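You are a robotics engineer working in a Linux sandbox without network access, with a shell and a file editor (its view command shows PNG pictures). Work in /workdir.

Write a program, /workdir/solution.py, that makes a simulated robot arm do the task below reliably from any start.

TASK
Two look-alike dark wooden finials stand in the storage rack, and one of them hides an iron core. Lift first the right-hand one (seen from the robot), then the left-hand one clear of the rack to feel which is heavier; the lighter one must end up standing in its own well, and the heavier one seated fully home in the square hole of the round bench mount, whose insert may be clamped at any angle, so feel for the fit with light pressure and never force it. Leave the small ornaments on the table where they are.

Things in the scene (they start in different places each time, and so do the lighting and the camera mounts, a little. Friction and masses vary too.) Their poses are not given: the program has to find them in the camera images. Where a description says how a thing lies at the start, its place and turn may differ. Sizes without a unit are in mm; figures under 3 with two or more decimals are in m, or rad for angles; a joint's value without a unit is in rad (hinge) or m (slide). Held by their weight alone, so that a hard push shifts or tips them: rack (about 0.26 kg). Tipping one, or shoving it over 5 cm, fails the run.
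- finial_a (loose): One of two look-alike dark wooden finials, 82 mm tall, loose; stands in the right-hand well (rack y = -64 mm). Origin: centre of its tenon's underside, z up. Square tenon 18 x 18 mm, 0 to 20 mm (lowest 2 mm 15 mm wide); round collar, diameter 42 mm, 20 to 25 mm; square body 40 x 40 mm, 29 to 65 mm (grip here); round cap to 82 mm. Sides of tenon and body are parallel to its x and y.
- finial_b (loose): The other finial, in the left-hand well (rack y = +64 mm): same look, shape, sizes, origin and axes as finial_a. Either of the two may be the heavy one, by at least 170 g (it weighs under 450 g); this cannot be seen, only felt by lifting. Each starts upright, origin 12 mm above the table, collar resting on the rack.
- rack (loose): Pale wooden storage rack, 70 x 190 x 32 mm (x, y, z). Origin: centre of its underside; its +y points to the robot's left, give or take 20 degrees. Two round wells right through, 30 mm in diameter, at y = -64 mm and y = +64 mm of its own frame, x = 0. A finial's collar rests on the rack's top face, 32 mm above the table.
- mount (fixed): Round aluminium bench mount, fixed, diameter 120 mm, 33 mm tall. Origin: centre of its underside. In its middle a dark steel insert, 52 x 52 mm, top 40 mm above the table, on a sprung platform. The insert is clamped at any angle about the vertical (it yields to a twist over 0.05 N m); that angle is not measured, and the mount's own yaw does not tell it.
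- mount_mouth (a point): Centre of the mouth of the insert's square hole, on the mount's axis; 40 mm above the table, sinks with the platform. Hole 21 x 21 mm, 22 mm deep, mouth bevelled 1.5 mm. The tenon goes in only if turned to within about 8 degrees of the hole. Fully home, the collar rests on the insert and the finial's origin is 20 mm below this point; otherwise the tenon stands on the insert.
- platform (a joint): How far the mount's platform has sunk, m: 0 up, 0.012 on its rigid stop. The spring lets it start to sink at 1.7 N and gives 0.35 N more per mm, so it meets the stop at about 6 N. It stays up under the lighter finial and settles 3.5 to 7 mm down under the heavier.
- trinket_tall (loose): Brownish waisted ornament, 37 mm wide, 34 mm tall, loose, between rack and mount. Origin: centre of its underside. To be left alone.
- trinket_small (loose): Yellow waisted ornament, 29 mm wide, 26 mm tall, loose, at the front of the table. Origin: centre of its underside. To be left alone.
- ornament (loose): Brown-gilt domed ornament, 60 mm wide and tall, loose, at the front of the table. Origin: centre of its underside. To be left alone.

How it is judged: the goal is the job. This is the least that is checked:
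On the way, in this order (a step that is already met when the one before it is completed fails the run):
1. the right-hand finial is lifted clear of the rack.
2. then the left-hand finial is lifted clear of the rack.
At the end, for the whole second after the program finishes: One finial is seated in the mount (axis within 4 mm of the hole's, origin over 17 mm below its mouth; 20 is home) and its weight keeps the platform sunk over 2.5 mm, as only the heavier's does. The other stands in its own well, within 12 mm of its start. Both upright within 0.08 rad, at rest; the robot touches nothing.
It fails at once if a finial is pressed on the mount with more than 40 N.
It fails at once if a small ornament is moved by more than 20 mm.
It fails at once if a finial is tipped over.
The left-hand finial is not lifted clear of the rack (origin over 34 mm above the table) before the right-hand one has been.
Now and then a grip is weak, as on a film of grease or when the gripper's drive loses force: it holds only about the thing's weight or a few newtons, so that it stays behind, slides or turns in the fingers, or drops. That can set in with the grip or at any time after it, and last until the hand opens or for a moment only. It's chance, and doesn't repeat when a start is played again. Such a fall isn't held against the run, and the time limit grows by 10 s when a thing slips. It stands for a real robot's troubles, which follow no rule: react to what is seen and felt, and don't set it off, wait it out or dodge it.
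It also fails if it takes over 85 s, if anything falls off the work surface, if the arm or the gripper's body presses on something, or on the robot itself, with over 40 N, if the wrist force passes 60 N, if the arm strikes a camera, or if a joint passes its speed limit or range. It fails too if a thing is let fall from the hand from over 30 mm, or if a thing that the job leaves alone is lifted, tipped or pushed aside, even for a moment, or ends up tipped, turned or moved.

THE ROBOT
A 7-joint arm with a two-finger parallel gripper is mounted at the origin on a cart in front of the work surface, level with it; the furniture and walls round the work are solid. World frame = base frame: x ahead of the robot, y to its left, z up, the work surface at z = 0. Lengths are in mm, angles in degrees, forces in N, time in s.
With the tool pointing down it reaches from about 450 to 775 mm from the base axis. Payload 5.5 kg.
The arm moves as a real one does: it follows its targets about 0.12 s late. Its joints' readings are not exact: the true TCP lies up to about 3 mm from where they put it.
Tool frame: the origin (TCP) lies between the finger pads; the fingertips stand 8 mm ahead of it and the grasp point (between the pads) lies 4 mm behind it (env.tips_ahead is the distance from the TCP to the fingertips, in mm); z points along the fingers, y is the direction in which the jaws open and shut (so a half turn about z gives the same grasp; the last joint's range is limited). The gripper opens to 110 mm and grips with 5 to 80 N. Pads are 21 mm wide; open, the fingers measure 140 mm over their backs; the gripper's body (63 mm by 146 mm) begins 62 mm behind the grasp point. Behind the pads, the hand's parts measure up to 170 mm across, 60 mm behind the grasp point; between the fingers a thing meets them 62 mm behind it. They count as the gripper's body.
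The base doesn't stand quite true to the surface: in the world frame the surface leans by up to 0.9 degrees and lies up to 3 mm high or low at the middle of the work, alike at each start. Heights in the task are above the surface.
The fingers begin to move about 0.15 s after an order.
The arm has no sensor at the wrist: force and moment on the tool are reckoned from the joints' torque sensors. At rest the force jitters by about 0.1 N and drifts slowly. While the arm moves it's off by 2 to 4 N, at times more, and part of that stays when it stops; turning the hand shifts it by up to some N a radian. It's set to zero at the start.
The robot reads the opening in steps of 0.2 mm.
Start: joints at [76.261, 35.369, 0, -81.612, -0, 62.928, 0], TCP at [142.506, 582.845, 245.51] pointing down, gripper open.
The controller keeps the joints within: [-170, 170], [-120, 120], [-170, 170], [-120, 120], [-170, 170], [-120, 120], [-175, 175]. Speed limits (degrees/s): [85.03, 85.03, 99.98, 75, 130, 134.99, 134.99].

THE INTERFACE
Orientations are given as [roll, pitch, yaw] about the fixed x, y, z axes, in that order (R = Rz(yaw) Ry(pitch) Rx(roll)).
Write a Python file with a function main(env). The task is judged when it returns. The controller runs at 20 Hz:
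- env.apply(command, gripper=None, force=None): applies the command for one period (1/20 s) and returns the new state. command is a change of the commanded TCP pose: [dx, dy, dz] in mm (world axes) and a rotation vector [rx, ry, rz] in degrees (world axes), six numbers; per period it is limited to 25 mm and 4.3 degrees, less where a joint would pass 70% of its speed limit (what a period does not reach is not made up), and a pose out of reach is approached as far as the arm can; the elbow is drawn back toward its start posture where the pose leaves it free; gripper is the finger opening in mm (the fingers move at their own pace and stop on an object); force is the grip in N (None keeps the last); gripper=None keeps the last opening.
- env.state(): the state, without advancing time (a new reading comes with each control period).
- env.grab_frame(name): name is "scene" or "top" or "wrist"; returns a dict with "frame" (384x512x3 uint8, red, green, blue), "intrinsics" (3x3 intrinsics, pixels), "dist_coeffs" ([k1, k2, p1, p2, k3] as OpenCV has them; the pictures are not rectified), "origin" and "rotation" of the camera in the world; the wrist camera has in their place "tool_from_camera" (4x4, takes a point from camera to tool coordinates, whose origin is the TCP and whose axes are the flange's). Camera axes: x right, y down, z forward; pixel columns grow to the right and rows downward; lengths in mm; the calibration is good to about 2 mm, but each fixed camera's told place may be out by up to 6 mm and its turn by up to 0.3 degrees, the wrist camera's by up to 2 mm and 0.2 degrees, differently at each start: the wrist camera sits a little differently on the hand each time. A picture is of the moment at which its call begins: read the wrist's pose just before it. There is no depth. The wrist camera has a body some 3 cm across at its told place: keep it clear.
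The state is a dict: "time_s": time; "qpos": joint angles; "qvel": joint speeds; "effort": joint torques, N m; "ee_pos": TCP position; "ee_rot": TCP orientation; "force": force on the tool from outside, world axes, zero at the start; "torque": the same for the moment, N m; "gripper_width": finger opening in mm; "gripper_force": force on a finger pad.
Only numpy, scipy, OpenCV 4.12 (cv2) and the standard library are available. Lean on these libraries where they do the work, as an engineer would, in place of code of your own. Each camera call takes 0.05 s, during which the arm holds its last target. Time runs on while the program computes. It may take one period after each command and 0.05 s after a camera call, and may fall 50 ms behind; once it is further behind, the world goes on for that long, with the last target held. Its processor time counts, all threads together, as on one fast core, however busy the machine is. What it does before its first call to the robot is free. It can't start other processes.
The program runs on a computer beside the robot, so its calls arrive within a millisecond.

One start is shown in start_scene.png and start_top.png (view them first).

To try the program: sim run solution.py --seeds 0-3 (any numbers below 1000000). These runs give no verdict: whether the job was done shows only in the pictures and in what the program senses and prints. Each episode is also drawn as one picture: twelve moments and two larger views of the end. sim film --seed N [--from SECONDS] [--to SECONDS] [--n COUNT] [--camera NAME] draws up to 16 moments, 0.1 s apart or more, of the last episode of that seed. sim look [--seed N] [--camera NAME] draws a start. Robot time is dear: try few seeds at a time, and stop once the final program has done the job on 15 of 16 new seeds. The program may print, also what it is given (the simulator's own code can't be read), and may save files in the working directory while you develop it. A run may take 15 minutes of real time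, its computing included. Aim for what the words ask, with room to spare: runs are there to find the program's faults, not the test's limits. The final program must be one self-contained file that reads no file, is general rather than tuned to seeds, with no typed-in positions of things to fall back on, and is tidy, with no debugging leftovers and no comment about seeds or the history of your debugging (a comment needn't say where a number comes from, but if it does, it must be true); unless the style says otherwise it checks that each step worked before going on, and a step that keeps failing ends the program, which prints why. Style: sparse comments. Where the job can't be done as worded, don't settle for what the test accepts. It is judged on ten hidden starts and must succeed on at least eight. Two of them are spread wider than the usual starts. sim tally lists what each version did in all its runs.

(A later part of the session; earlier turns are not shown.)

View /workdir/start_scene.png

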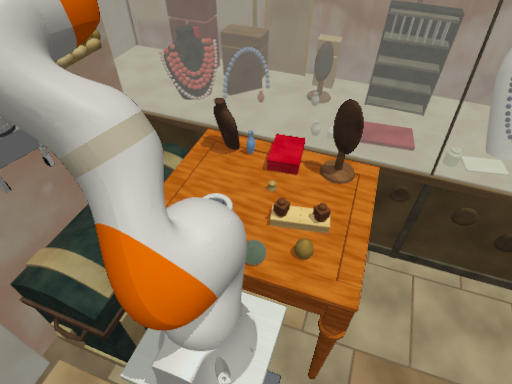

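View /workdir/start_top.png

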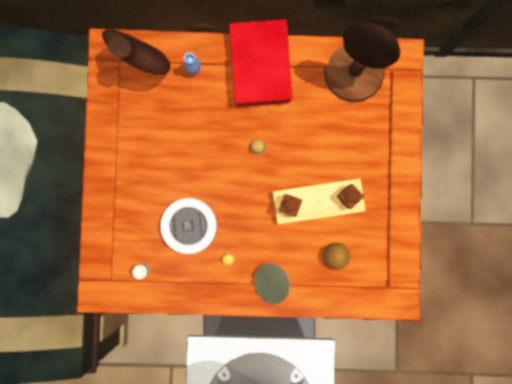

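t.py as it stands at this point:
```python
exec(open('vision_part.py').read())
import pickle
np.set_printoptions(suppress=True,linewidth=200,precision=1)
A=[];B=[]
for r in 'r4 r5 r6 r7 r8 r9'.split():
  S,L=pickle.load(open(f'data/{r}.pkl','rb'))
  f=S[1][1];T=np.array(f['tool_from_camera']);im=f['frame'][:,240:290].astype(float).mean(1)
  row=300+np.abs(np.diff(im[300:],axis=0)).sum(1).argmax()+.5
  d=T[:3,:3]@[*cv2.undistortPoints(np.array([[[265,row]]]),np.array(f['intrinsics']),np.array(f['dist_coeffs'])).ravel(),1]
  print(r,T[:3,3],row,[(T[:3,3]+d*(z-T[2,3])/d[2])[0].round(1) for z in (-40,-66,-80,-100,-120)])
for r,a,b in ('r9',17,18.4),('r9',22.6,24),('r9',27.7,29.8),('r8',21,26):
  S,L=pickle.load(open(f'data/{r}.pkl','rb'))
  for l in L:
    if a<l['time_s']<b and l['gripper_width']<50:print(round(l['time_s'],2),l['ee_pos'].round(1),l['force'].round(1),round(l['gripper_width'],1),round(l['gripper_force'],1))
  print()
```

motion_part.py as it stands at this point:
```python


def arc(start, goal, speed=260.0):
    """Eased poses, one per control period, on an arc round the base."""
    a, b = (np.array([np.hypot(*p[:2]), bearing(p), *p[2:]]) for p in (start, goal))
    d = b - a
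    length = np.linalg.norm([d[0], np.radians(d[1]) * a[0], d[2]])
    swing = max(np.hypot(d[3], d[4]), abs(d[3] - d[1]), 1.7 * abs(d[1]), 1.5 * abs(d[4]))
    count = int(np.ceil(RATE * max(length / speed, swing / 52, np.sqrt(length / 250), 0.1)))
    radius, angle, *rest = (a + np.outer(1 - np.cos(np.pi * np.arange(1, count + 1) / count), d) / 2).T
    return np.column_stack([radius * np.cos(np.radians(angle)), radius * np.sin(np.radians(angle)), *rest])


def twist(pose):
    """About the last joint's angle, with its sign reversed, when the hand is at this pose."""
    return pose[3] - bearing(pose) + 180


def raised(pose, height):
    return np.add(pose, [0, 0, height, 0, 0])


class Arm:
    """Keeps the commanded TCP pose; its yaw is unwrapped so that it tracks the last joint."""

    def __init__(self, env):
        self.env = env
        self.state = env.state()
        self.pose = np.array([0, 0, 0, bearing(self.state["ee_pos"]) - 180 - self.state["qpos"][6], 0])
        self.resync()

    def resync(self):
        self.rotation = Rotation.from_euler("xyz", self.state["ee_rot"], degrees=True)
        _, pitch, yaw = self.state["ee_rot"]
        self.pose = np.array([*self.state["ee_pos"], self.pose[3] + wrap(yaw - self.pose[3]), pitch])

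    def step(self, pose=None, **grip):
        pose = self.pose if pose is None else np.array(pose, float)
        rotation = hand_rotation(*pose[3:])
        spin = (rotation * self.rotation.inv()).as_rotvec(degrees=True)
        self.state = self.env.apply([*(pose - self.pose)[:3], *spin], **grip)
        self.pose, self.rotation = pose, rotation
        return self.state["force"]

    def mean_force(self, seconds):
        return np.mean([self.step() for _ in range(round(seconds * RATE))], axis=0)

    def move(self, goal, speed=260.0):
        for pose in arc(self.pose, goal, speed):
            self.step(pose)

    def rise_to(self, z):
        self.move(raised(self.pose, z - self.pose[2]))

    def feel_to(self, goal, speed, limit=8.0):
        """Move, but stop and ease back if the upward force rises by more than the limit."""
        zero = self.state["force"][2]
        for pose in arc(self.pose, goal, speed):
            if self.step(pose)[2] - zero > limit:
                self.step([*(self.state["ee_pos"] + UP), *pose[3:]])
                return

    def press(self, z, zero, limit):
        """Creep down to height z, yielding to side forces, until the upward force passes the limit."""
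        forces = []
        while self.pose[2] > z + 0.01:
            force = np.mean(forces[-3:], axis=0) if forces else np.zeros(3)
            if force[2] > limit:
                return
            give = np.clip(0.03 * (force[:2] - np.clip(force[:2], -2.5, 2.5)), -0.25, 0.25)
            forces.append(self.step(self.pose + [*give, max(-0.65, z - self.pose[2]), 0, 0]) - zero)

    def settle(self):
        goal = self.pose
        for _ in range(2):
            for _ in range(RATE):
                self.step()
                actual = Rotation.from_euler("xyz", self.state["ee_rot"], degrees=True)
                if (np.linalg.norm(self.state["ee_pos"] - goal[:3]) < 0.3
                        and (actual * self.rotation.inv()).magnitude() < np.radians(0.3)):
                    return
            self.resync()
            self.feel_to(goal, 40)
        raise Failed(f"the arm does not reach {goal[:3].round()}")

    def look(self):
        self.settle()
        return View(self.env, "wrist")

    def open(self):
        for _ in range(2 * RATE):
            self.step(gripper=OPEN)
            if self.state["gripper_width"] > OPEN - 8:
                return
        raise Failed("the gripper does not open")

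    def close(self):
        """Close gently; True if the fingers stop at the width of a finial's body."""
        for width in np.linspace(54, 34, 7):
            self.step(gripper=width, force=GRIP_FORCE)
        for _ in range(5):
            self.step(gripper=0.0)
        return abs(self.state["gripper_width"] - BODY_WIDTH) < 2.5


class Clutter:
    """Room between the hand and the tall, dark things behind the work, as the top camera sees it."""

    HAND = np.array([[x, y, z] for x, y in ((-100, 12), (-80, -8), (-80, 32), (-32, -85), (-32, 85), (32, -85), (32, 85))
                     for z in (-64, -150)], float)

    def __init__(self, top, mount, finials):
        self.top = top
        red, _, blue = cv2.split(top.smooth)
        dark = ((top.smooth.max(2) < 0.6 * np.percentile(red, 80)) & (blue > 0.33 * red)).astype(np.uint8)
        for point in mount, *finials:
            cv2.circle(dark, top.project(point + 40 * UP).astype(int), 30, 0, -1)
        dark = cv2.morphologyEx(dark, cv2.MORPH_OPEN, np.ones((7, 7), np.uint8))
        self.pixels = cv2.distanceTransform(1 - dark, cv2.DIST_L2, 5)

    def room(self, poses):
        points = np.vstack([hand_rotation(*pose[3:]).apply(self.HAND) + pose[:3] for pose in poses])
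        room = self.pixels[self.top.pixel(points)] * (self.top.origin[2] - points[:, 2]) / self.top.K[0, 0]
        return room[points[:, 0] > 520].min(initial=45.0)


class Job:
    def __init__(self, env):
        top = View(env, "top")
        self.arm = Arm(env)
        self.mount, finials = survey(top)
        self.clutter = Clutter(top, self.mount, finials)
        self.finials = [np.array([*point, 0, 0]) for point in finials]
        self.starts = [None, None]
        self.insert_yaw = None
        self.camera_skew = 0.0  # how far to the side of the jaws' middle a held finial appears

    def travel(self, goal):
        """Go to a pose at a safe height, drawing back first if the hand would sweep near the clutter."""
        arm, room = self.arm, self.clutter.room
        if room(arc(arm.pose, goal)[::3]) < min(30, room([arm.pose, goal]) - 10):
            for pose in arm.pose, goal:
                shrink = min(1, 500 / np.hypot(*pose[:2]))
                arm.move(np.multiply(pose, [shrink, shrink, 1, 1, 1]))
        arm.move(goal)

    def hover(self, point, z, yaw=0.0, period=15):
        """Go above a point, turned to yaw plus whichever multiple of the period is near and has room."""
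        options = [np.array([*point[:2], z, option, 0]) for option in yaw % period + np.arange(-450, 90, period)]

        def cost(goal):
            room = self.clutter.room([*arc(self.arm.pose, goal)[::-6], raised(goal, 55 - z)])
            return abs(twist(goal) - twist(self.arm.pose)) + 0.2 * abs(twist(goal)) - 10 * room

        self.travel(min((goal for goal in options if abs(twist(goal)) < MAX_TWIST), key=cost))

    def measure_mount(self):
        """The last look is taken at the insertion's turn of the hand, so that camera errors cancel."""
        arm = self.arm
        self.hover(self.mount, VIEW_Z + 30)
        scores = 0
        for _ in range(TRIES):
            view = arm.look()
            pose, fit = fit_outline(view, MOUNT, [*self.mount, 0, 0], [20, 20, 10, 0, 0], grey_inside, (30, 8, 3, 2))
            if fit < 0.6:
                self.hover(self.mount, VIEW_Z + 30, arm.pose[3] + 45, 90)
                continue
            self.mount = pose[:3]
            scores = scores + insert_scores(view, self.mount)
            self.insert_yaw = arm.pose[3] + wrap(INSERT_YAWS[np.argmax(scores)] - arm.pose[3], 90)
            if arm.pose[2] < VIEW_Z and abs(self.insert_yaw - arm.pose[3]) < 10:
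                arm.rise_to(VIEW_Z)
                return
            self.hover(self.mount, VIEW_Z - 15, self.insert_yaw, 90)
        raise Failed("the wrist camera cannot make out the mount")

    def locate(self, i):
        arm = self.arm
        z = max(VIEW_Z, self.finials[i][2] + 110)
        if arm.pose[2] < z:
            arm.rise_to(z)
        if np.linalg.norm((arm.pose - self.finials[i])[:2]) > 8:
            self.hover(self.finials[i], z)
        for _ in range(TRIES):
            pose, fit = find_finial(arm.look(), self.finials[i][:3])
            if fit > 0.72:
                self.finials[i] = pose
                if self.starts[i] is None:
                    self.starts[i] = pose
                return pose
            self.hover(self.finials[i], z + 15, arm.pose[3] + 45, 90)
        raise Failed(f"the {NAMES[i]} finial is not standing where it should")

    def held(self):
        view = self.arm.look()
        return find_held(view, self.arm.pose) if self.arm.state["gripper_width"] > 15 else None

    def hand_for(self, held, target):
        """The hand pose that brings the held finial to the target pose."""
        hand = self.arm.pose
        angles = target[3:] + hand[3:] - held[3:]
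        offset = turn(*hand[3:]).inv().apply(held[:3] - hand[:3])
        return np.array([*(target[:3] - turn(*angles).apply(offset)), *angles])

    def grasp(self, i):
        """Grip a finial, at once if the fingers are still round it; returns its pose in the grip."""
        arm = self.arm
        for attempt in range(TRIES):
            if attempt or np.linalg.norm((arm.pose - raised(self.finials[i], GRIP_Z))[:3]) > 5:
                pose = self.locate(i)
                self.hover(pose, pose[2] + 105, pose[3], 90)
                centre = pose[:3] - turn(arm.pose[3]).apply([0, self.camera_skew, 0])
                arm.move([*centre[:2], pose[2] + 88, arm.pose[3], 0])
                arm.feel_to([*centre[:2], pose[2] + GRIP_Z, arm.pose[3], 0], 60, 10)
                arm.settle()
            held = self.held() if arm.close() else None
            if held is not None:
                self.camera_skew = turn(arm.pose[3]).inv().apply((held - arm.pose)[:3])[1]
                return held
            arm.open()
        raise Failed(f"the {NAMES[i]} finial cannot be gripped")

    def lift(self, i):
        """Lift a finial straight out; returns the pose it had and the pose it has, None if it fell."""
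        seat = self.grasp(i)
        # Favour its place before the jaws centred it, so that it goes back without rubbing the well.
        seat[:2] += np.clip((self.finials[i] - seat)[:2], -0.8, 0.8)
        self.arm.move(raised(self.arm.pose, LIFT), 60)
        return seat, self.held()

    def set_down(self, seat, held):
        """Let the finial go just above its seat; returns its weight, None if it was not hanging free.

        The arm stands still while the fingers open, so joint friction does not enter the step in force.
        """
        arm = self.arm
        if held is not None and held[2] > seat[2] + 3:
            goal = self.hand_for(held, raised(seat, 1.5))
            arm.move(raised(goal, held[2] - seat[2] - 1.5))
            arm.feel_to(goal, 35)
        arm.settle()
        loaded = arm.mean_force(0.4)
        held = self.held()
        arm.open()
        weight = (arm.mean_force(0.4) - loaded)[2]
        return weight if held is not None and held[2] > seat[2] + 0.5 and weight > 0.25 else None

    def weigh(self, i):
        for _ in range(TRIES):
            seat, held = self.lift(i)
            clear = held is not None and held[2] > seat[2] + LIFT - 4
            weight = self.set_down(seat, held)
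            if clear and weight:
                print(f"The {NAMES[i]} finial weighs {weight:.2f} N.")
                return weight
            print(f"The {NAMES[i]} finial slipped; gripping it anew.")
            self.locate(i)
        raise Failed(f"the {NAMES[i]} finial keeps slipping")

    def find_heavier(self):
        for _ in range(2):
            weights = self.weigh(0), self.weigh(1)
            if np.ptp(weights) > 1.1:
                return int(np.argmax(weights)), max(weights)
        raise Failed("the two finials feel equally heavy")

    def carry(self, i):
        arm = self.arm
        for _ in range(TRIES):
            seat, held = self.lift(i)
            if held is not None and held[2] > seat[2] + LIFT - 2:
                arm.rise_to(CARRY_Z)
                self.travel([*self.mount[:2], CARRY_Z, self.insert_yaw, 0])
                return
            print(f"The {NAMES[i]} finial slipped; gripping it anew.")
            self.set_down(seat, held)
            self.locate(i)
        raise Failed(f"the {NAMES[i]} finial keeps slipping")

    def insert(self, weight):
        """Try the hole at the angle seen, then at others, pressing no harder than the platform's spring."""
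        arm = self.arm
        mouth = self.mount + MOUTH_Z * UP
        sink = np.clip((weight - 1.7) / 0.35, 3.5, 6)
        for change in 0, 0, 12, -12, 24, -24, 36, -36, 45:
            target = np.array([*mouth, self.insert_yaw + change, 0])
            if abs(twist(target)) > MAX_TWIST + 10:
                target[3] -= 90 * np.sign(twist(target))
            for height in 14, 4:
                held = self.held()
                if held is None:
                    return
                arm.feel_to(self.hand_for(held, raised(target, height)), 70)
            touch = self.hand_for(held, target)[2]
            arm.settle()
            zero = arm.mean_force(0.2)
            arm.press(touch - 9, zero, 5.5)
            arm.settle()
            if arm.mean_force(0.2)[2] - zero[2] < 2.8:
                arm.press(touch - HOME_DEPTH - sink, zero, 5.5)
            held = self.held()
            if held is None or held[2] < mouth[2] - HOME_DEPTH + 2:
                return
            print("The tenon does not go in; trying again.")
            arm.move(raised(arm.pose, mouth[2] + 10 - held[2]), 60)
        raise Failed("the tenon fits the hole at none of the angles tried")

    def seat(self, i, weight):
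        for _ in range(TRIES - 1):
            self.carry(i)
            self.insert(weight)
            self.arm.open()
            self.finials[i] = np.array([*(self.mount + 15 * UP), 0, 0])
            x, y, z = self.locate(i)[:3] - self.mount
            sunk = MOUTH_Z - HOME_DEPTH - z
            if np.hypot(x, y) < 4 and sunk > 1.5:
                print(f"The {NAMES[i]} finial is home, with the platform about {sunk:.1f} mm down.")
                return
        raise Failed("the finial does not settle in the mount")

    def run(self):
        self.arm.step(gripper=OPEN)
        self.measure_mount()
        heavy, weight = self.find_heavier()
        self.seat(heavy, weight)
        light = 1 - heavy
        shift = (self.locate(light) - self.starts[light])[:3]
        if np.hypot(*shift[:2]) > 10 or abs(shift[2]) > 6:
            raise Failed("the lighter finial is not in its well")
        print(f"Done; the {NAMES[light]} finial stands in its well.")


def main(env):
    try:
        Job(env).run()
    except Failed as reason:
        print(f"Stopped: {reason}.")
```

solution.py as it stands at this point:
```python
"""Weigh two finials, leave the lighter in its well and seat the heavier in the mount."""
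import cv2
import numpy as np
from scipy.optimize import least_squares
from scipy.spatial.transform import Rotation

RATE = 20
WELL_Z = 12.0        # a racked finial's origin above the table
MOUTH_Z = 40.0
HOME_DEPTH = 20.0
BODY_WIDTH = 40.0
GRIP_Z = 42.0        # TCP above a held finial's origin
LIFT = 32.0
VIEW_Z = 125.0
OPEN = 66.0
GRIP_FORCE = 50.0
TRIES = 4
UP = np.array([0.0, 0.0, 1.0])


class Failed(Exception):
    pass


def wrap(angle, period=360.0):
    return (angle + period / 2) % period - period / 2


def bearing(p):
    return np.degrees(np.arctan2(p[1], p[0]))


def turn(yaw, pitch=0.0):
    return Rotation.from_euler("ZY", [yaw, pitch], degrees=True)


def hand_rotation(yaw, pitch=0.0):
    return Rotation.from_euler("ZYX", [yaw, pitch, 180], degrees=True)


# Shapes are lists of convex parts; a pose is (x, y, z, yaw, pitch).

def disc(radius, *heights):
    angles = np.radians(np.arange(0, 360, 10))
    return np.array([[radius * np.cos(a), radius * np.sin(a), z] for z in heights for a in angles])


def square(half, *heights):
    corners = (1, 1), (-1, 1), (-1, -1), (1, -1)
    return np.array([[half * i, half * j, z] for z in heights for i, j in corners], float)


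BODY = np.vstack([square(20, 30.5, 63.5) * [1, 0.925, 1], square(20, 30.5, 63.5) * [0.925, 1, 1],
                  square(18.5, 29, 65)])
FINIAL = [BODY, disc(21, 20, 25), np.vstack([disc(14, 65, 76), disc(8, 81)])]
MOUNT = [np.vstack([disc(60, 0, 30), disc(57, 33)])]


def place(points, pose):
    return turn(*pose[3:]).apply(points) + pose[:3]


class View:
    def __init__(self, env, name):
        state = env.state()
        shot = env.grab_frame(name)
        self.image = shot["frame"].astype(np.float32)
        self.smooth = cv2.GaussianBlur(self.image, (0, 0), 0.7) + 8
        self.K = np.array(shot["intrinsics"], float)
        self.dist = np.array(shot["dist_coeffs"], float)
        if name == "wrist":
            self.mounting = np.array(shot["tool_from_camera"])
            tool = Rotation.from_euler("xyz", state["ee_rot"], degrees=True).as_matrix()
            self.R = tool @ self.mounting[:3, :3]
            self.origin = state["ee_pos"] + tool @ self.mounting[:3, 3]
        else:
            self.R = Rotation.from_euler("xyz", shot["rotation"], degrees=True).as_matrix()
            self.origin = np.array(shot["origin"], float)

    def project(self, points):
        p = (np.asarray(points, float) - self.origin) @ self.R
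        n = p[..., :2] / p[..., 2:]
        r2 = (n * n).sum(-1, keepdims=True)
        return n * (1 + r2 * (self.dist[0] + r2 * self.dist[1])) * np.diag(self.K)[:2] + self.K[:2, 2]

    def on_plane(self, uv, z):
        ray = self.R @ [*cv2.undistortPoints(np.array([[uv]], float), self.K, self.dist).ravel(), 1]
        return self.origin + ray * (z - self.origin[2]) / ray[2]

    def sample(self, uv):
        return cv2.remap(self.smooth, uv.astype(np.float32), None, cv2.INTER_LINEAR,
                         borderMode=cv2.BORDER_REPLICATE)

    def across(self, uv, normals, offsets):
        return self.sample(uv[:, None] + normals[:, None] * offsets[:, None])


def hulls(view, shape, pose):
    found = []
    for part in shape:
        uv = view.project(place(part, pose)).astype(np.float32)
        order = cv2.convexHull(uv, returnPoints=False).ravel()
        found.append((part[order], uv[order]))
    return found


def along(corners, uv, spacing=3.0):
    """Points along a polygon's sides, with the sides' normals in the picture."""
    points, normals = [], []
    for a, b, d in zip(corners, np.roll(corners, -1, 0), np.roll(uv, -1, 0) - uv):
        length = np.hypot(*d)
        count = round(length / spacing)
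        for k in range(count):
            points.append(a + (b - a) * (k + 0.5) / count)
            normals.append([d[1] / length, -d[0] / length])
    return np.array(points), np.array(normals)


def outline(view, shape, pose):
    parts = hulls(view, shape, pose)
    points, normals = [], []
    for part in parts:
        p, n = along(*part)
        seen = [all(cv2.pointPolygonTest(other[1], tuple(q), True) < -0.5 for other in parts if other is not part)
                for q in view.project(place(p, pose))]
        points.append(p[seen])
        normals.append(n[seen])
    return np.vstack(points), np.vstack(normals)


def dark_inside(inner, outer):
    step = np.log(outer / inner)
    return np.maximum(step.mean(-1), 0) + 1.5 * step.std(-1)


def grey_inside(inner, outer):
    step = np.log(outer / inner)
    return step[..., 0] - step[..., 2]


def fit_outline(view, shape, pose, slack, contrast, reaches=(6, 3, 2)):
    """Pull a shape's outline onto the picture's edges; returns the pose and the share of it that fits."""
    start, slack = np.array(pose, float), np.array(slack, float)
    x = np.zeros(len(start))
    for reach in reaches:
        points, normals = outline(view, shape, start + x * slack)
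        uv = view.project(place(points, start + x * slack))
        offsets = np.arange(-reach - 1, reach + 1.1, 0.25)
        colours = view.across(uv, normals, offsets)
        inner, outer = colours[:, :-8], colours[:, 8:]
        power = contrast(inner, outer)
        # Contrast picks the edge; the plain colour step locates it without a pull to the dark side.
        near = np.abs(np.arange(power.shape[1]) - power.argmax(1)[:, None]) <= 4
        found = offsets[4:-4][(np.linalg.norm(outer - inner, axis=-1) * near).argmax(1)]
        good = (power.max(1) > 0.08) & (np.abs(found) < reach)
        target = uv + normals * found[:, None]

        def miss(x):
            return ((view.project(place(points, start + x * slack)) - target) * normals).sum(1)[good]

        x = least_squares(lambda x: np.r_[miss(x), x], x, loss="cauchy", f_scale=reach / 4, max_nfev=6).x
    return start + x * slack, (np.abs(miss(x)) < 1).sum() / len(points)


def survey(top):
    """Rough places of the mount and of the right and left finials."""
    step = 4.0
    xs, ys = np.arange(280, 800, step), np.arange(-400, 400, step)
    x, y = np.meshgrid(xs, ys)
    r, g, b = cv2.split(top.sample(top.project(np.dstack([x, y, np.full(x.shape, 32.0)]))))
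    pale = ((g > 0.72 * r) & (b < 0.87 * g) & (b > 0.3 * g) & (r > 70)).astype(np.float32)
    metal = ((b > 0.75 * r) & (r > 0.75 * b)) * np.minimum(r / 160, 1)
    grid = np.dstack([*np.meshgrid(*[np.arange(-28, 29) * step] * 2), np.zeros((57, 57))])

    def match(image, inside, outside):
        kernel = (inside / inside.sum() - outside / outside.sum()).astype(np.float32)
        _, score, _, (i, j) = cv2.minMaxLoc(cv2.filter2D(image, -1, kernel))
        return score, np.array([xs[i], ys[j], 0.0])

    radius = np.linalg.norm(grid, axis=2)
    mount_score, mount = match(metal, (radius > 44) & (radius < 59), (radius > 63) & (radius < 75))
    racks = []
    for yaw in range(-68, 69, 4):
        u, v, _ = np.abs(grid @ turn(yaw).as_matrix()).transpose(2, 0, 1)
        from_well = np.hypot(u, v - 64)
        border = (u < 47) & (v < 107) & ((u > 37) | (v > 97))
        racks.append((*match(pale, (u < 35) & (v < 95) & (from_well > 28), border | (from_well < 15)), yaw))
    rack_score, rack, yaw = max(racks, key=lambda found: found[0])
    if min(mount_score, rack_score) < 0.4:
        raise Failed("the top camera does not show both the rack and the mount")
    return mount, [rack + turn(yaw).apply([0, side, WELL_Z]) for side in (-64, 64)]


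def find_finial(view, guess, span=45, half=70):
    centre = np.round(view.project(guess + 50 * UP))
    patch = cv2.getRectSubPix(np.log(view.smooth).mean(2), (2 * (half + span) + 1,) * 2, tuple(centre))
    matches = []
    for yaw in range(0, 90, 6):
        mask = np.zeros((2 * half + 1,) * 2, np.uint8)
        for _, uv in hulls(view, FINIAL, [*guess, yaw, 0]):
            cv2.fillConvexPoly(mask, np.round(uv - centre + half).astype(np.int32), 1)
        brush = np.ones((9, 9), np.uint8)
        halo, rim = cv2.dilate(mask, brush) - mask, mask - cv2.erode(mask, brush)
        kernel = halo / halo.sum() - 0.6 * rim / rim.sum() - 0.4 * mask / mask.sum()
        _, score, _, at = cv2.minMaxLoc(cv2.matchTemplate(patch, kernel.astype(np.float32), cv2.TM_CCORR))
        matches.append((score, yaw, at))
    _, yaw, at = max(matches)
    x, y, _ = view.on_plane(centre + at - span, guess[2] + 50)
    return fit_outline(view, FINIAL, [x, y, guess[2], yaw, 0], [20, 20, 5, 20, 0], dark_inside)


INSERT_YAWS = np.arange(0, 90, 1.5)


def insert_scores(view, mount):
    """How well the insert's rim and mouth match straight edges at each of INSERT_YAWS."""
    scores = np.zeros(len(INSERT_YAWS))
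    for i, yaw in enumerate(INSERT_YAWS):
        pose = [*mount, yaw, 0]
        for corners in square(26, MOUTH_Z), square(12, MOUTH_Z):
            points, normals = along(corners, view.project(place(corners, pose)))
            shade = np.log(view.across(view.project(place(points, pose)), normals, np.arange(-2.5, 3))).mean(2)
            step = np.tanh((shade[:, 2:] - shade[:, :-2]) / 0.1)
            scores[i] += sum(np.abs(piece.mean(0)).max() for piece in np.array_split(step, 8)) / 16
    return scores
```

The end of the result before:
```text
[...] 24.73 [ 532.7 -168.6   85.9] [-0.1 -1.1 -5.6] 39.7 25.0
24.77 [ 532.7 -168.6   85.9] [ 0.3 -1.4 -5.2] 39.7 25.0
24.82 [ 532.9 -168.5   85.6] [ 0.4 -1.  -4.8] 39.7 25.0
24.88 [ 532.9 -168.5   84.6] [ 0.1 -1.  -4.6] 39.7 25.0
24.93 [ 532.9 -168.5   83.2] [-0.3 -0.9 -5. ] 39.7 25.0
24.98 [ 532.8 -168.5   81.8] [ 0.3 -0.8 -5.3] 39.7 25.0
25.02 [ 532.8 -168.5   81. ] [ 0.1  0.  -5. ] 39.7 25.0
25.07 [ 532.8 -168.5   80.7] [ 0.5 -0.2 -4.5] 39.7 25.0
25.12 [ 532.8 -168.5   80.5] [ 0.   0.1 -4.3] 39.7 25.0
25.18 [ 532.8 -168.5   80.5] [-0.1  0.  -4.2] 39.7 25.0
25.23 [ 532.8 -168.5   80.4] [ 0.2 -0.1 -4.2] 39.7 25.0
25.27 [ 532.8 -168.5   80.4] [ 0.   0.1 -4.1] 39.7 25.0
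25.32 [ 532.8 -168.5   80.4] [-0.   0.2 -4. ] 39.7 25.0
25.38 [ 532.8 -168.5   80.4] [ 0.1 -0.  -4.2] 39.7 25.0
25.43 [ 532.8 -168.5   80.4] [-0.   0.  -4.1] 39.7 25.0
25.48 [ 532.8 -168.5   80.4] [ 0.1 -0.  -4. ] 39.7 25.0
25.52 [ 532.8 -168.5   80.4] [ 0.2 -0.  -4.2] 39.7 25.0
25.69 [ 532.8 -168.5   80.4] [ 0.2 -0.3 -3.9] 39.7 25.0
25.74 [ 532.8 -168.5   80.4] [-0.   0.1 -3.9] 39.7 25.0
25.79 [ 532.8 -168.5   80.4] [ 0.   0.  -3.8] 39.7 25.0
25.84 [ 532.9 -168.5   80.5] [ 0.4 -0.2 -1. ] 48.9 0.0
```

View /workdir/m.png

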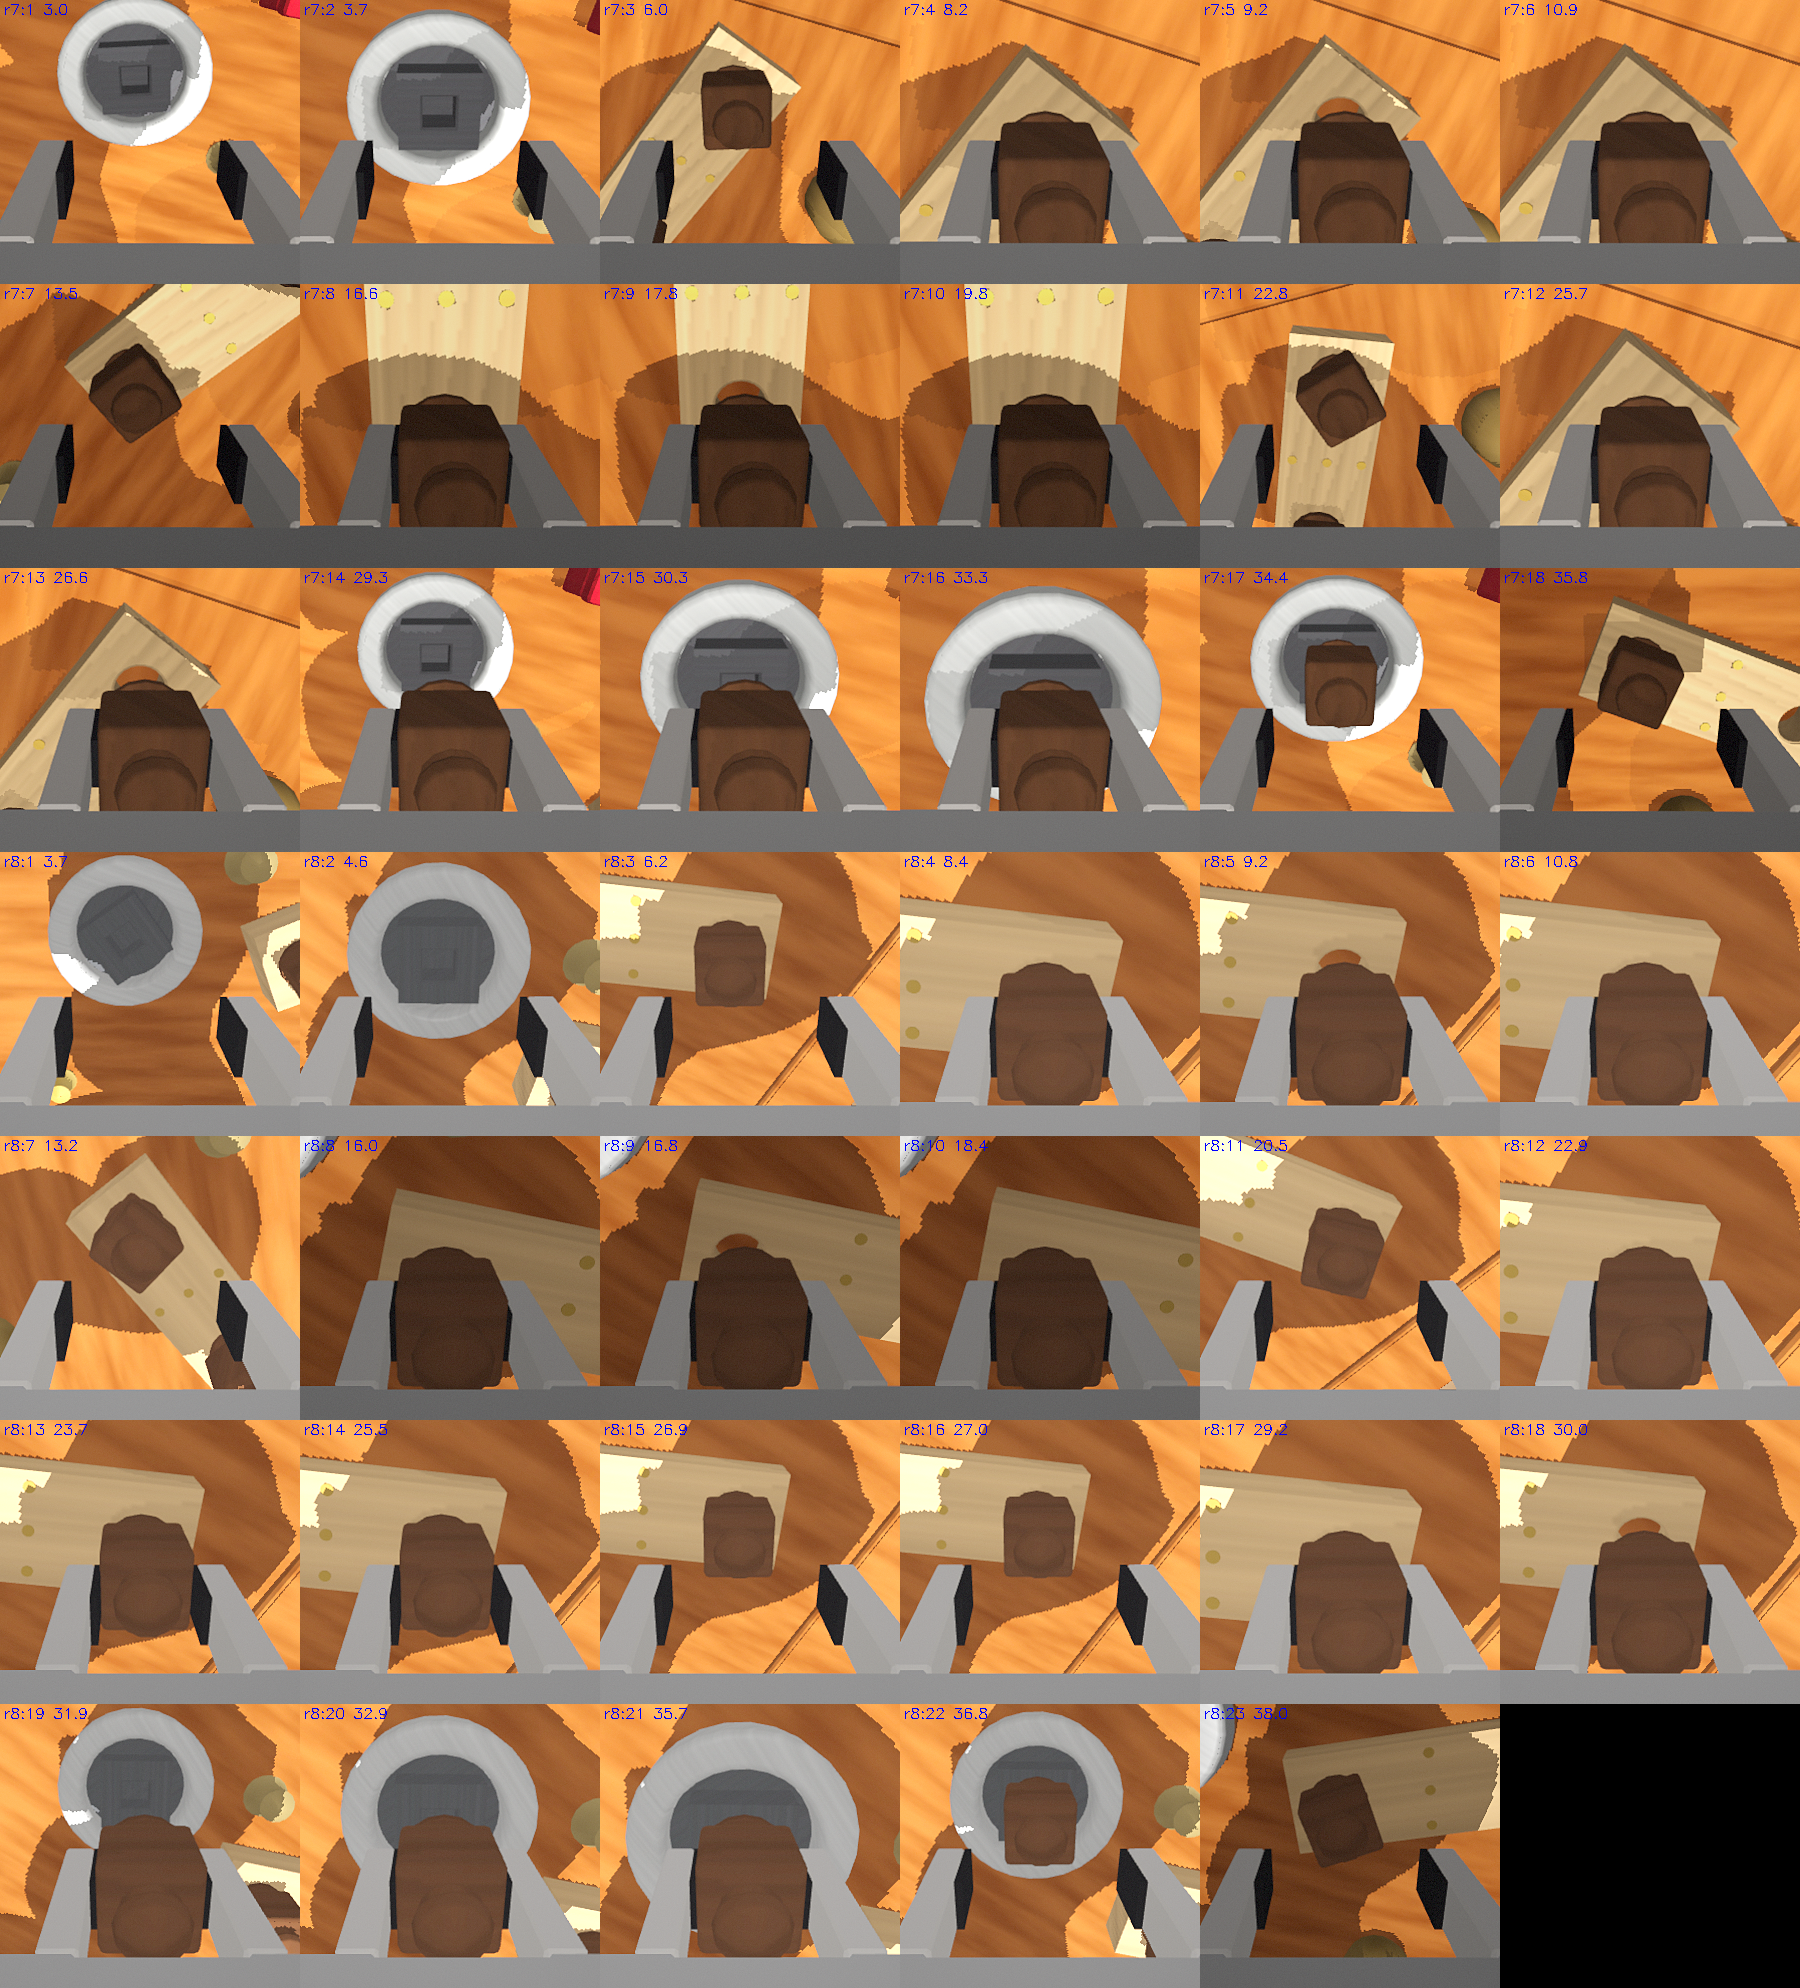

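```bash
cd /workdir; python3 - <<'E'
def rep(s,a,b):
    assert s.count(a)==1,(a,s.count(a)); return s.replace(a,b)
s=open('vision_part.py').read()
s=rep(s,"GRIP_FORCE = 25.0","GRIP_FORCE = 14.0    # ample for the weight, yet a jammed finial slides before it is forced")
s=rep(s,"PALM_ROW = 350       # the hand fills the wrist picture below this row\n","")
s=rep(s,"            self.blind[PALM_ROW:] = 1\n","""            # The fingers and the palm, whose edge crosses the foot of the picture, hide what is behind them.
            palm = 325 + np.median(np.abs(np.diff(self.smooth[325:], axis=0)).sum(2), axis=1).argmax()
            self.blind[palm - 3:] = 1
""")
a=s.index("    best, best_fit = None, 0.6");b=s.index("def insert_scores")
s=s[:a]+'''    for tilts in [0], [-12, 12]:
        best, best_fit = None, 0.62
        for slid, tilt in product((0, 6, 12, 18, 24, 30, 36, -6, -12), tilts):
            guess = [*(hand[:3] - (GRIP_Z + slid) * turn(*hand[3:]).apply(UP)), hand[3], hand[4] + tilt]
            pose, fit = fit_outline(view, FINIAL, guess, [5, 5, 5, 0, abs(tilt)], dark_inside)
            if fit > best_fit:
                best, best_fit = pose, fit
            if fit > 0.78:
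                break
        if best is not None:
            return best
    return None


'''+s[b:]
s=rep(s,"import cv2\n","from itertools import product\n\nimport cv2\n")
open('vision_part.py','w').write(s)
s=open('motion_part.py').read()
s=rep(s,'''                arm.feel_to(self.hand_for(held, raised(target, height)), 70)
            touch = self.hand_for(held, target)[2]
''','''                at_mouth = self.hand_for(held, target)
                arm.feel_to(raised(at_mouth, height), 70, 5)
''')
s=rep(s,"arm.press(touch - 9, zero, 5.5)","arm.press(at_mouth[2] - 9, zero)")
s=rep(s,"arm.press(touch - HOME_DEPTH - sink, zero, 5.5)","arm.press(at_mouth[2] - HOME_DEPTH - sink, zero)")
s=rep(s,"def press(self, z, zero, limit):","def press(self, z, zero, limit=4.5):")
s=rep(s,'''            if force[2] > limit:
                return
''','''            if force[2] > limit:
                self.ease_back()
                return
''')
s=rep(s,'''                self.step([*(self.state["ee_pos"] + UP), *pose[3:]])
                return
''','''                self.ease_back()
                return

    def ease_back(self):
        self.step([*(self.state["ee_pos"] + UP), *self.pose[3:]])
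''')
s=rep(s,'''        goal = self.pose
        for _ in range(2):
            for _ in range(RATE):
''','''        for _ in range(2):
            goal = self.pose
            for _ in range(RATE):
''')
s=rep(s,"raised(seat, 1.5))","raised(seat, GAP))")
s=rep(s,"held[2] - seat[2] - 1.5))","held[2] - seat[2] - GAP))")
s=rep(s,"held[2] > seat[2] + 3:","held[2] > seat[2] + GAP + 1:")
s=rep(s,'''            print(f"The {NAMES[i]} finial slipped; gripping it anew.")
            self.locate(i)
''','''            print(f"The {NAMES[i]} finial slipped; gripping it anew.")
''')
s=rep(s,'''            self.set_down(seat, held)
            self.locate(i)
''','''            self.set_down(seat, held)
''')
s=rep(s,'''                arm.feel_to([*centre[:2], pose[2] + GRIP_Z, arm.pose[3], 0], 60, 10)
                arm.settle()
''','''            arm.feel_to([*arm.pose[:2], self.finials[i][2] + GRIP_Z, arm.pose[3], 0], 60, 10)
            arm.settle()
''')
s=rep(s,'''True if the fingers stop at the width of a finial's body."""''','''True if the fingers stop at the width of a finial's body and squeeze it."""''')
s=rep(s,'''        return abs(self.state["gripper_width"] - BODY_WIDTH) < 2.5''','''        return abs(self.state["gripper_width"] - BODY_WIDTH) < 2.5 and self.state["gripper_force"] > GRIP_FORCE / 2''')
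open('motion_part.py','w').write(s)
E
sed -i 's/^LIFT = 32.0/&\nGAP = 2.0            # a finial is let go this far above the rack/' vision_part.py
cat vision_part.py motion_part.py dev_tail.py > dev.py; sim run dev.py --seeds 2,4,6,7,10,11
```

```text
seed 2: ran (30.44 s, 0.59 s of it while the program computed)
  peaks (forces smoothed over 0.04 s; joint_speed as a share of its limit): {'wrist_N': 5.49, 'joint_speed': 0.58}
  printed:
       finial [448.1  83.8  10.4   2.2   0. ] 1.0
       held [ -0.1  -0.6 -40.6] 11.8 0.0 0.93
       held [ -0.2  -0.5 -40.9] 43.5 0.0 0.95
       held [ -0.1  -0.6 -40.6] 14.1 0.0 0.95
    The right-hand finial weighs 1.06 N.
       finial [472.  209.3  10.8   3.2   0. ] 0.99
       held [ -0.1  -0.6 -40.5] 12.3 0.0 0.9
       held [ -0.1  -0.5 -40.7] 44.1 0.0 0.97
       held [ -0.1  -0.6 -40.5] 14.5 0.0 0.93
    The left-hand finial weighs 3.70 N.
       held [  0.   -0.6 -40.6] 12.2 0.0 0.93
       held [  0.1  -0.5 -40.8] 44.0 0.0 0.95
       held [  0.2  -0.8 -40.8] 111.2 0.0 0.86
       held [  0.2  -0.6 -40.5] 53.0 0.0 0.95
       held [ -0.   -0.6 -40.3] 13.2 0.0 0.9
       finial [541.5 -61.5  14.8  79.2   0. ] 0.99
    The left-hand finial is home, with the platform about 3.9 mm down.
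       finial [448.   84.5  10.5   1.8   0. ] 1.0
    Done; the right-hand finial stands in its well.
    data/r11.pkl
seed 4: ran (32.57 s, 0.57 s of it while the program computed)
  peaks (forces smoothed over 0.04 s; joint_speed as a share of its limit): {'wrist_N': 5.62, 'joint_speed': 0.58}
  printed:
       finial [523.6  21.1  10.4   8.1   0. ] 0.99
       held [  0.1  -0.8 -41.3] 11.1 0.0 0.98
       held [ -0.   -0.9 -41.7] 42.7 0.0 0.98
       held [  0.   -0.9 -41.2] 13.5 0.0 0.96
    The right-hand finial weighs 1.37 N.
       finial [555.8 144.9  10.3  19.3   0. ] 1.0
       held [ -0.2  -0.8 -40.9] 11.4 0.0 0.96
       held [ -0.2  -0.8 -40.9] 43.5 0.0 0.96
       held [ -0.1  -0.8 -40.7] 13.6 0.0 0.94
    The left-hand finial weighs 3.61 N.
       held [ -0.1  -0.8 -40.9] 11.4 0.0 0.91
       held [  0.   -0.8 -41.3] 43.0 0.0 0.96
       held [ -0.1  -1.  -41. ] 111.0 0.0 0.96
       held [  0.   -0.8 -40.7] 50.7 0.0 0.91
       held [ -0.3  -0.9 -40.6] 14.3 0.0 0.91
       finial [ 499.8 -154.9   13.    75.2    0. ] 0.96
    The left-hand finial is home, with the platform about 3.4 mm down.
       finial [523.6  21.3  10.8   8.6   0. ] 0.97
    Done; the right-hand finial stands in its well.
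    data/r10.pkl
seed 6: ran (31.02 s, 0.68 s of it while the program computed)
  peaks (forces smoothed over 0.04 s; joint_speed as a share of its limit): {'wrist_N': 5.28, 'joint_speed': 0.58}
  printed:
       finial [542.4  73.1  13.2   7.    0. ] 0.96
       held [  0.3  -0.2 -40.4] 14.7 0.0 0.93
       held [  0.2  -0.2 -40.6] 46.5 0.0 0.92
       held [  0.3  -0.2 -40.5] 16.8 0.0 0.92
    The right-hand finial weighs 1.11 N.
       finial [608.7 182.8  13.8  34.7   0. ] 0.87
       held [  0.3  -0.1 -40.8] 15.0 0.0 0.81
       held [  0.1  -0.2 -41. ] 46.8 0.0 0.81
       held [  0.2  -0.3 -41. ] 17.0 0.0 0.79
    The left-hand finial weighs 3.35 N.
       held [  0.2  -0.1 -40.8] 15.0 0.0 0.78
       held [  0.1  -0.2 -41. ] 46.8 0.0 0.92
       held [ -0.2  -0.2 -40.5] 111.5 0.0 0.83
       held [  0.1  -0.3 -40.1] 53.5 0.0 0.83
       held [ -0.1  -0.2 -40.2] 14.4 0.0 0.92
       finial [446.  -57.2  15.9  45.3   0. ] 0.94
    The left-hand finial is home, with the platform about 3.3 mm down.
       finial [541.4  73.3  13.2   7.    0. ] 0.96
    Done; the right-hand finial stands in its well.
    data/r12.pkl
seed 7: ran (32.7 s, 0.75 s of it while the program computed)
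  peaks (forces smoothed over 0.04 s; joint_speed as a share of its limit): {'wrist_N': 5.73, 'joint_speed': 0.58}
  printed:
       finial [ 432.8 -209.1   10.5   83.3    0. ] 0.97
       held [  0.1  -1.4 -40.7] 11.8 0.0 0.86
       held [  0.1  -1.5 -40.8] 43.7 0.0 0.94
       held [  0.2  -1.5 -40.9] 13.7 0.0 0.8
    The right-hand finial weighs 3.55 N.
       finial [437.3 -80.8  11.3  21.1   0. ] 0.98
       held [  0.7  -1.4 -41.3] 12.0 0.0 0.94
       held [  0.5  -1.4 -41.4] 43.9 0.0 0.96
       held [  0.7  -1.4 -41.4] 13.9 0.0 0.96
    The left-hand finial weighs 0.98 N.
       finial [ 432.5 -208.5   10.9   83.3    0. ] 0.98
       held [ -0.2  -1.5 -41. ] 11.9 0.0 0.93
       held [ -0.3  -1.5 -41. ] 43.8 0.0 0.96
       held [ -0.   -1.2 -41.1] 110.9 0.0 0.91
       held [ -0.1  -1.5 -40.9] 53.2 0.0 0.91
       held [ -0.3  -1.4 -40.8] 13.9 0.0 0.93
       finial [486.   48.   14.4  15.4   0. ] 0.97
    The right-hand finial is home, with the platform about 4.7 mm down.
       finial [437.7 -80.6  11.   20.9   0. ] 1.0
    Done; the left-hand finial stands in its well.
    data/r13.pkl
seed 10: ran (34.69 s, 0.54 s of it while the program computed)
  peaks (forces smoothed over 0.04 s; joint_speed as a share of its limit): {'wrist_N': 5.49, 'joint_speed': 0.58}
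  printed:
       finial [425.3  -3.9   9.   76.2   0. ] 0.94
       held [  0.2  -2.  -41. ] 10.0 0.0 0.81
       held [  0.1  -2.  -41.2] 41.8 0.0 0.79
       held [  0.2  -2.1 -41.1] 12.2 0.0 0.9
    The right-hand finial weighs 1.23 N.
       finial [496.7 102.4   9.3  75.5   0. ] 0.93
       held [ -0.5  -2.1 -39.8] 11.5 0.0 0.93
       held [  0.   -1.9 -74.2] 9.0 0.0 0.85
       held [  0.   -1.9 -74.3] 9.0 0.0 0.89
    The left-hand finial slipped; gripping it anew.
       finial [496.9 102.9   9.8  75.6   0. ] 0.95
       held [  0.1  -2.  -40.6] 11.3 0.0 0.86
       held [  0.1  -2.1 -40.8] 43.0 0.0 0.88
       held [  0.1  -2.1 -40.7] 13.4 0.0 0.84
    The left-hand finial weighs 3.47 N.
       held [  0.1  -2.  -40.6] 11.2 0.0 0.86
       held [  0.2  -2.1 -41. ] 42.9 0.0 0.86
       held [  0.   -2.1 -41. ] 111.0 0.0 0.88
       held [  0.   -2.2 -40.3] 52.3 0.0 0.88
       held [ -0.1  -2.1 -40.1] 12.8 0.0 0.81
       finial [ 477.2 -129.8   12.8   59.8    0. ] 0.96
    The left-hand finial is home, with the platform about 4.9 mm down.
       finial [424.1  -3.7   8.8  76.2   0. ] 0.96
    Done; the right-hand finial stands in its well.
    data/r15.pkl
seed 11: ran (30.47 s, 0.53 s of it while the program computed)
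  peaks (forces smoothed over 0.04 s; joint_speed as a share of its limit): {'wrist_N': 5.83, 'joint_speed': 0.58}
  printed:
       finial [442.9  95.7   9.8  35.4   0. ] 0.92
       held [ -0.1  -0.2 -40.8] 11.0 0.0 0.95
       held [ -0.1  -0.2 -41.1] 42.7 0.0 0.92
       held [ -0.1  -0.3 -40.6] 13.5 0.0 0.96
    The right-hand finial weighs 1.05 N.
       finial [518.6 200.1  11.4  54.7   0. ] 0.92
       held [  1.    0.  -42.8] 10.6 0.0 0.76
       held [  0.4  -0.3 -41.8] 43.6 0.0 0.91
       held [  0.5  -0.2 -41.9] 12.5 0.0 0.88
    The left-hand finial weighs 3.65 N.
       held [  0.4  -0.2 -41.7] 11.7 0.0 0.89
       held [  0.2  -0.3 -41.7] 43.7 0.0 0.86
       held [  0.2  -0.2 -41.6] 110.4 0.0 0.91
       held [  0.2  -0.3 -41.3] 51.9 0.0 0.93
       held [  0.2  -0.2 -41.1] 12.2 0.0 0.91
       finial [478.1 -48.6  12.6  77.9   0. ] 0.95
    The left-hand finial is home, with the platform about 5.0 mm down.
       finial [441.2  95.4  10.2  35.2   0. ] 0.91
    Done; the right-hand finial stands in its well.
    data/r14.pkl
seed 2 drawn, picture: /workdir/pics/film_16_2.png
seed 4 drawn, picture: /workdir/pics/film_16_4.png
seed 6 drawn, picture: /workdir/pics/film_16_6.png
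seed 7 drawn, picture: /workdir/pics/film_16_7.png
seed 10 drawn, picture: /workdir/pics/film_16_10.png
seed 11 drawn, picture: /workdir/pics/film_16_11.png
6 run
```

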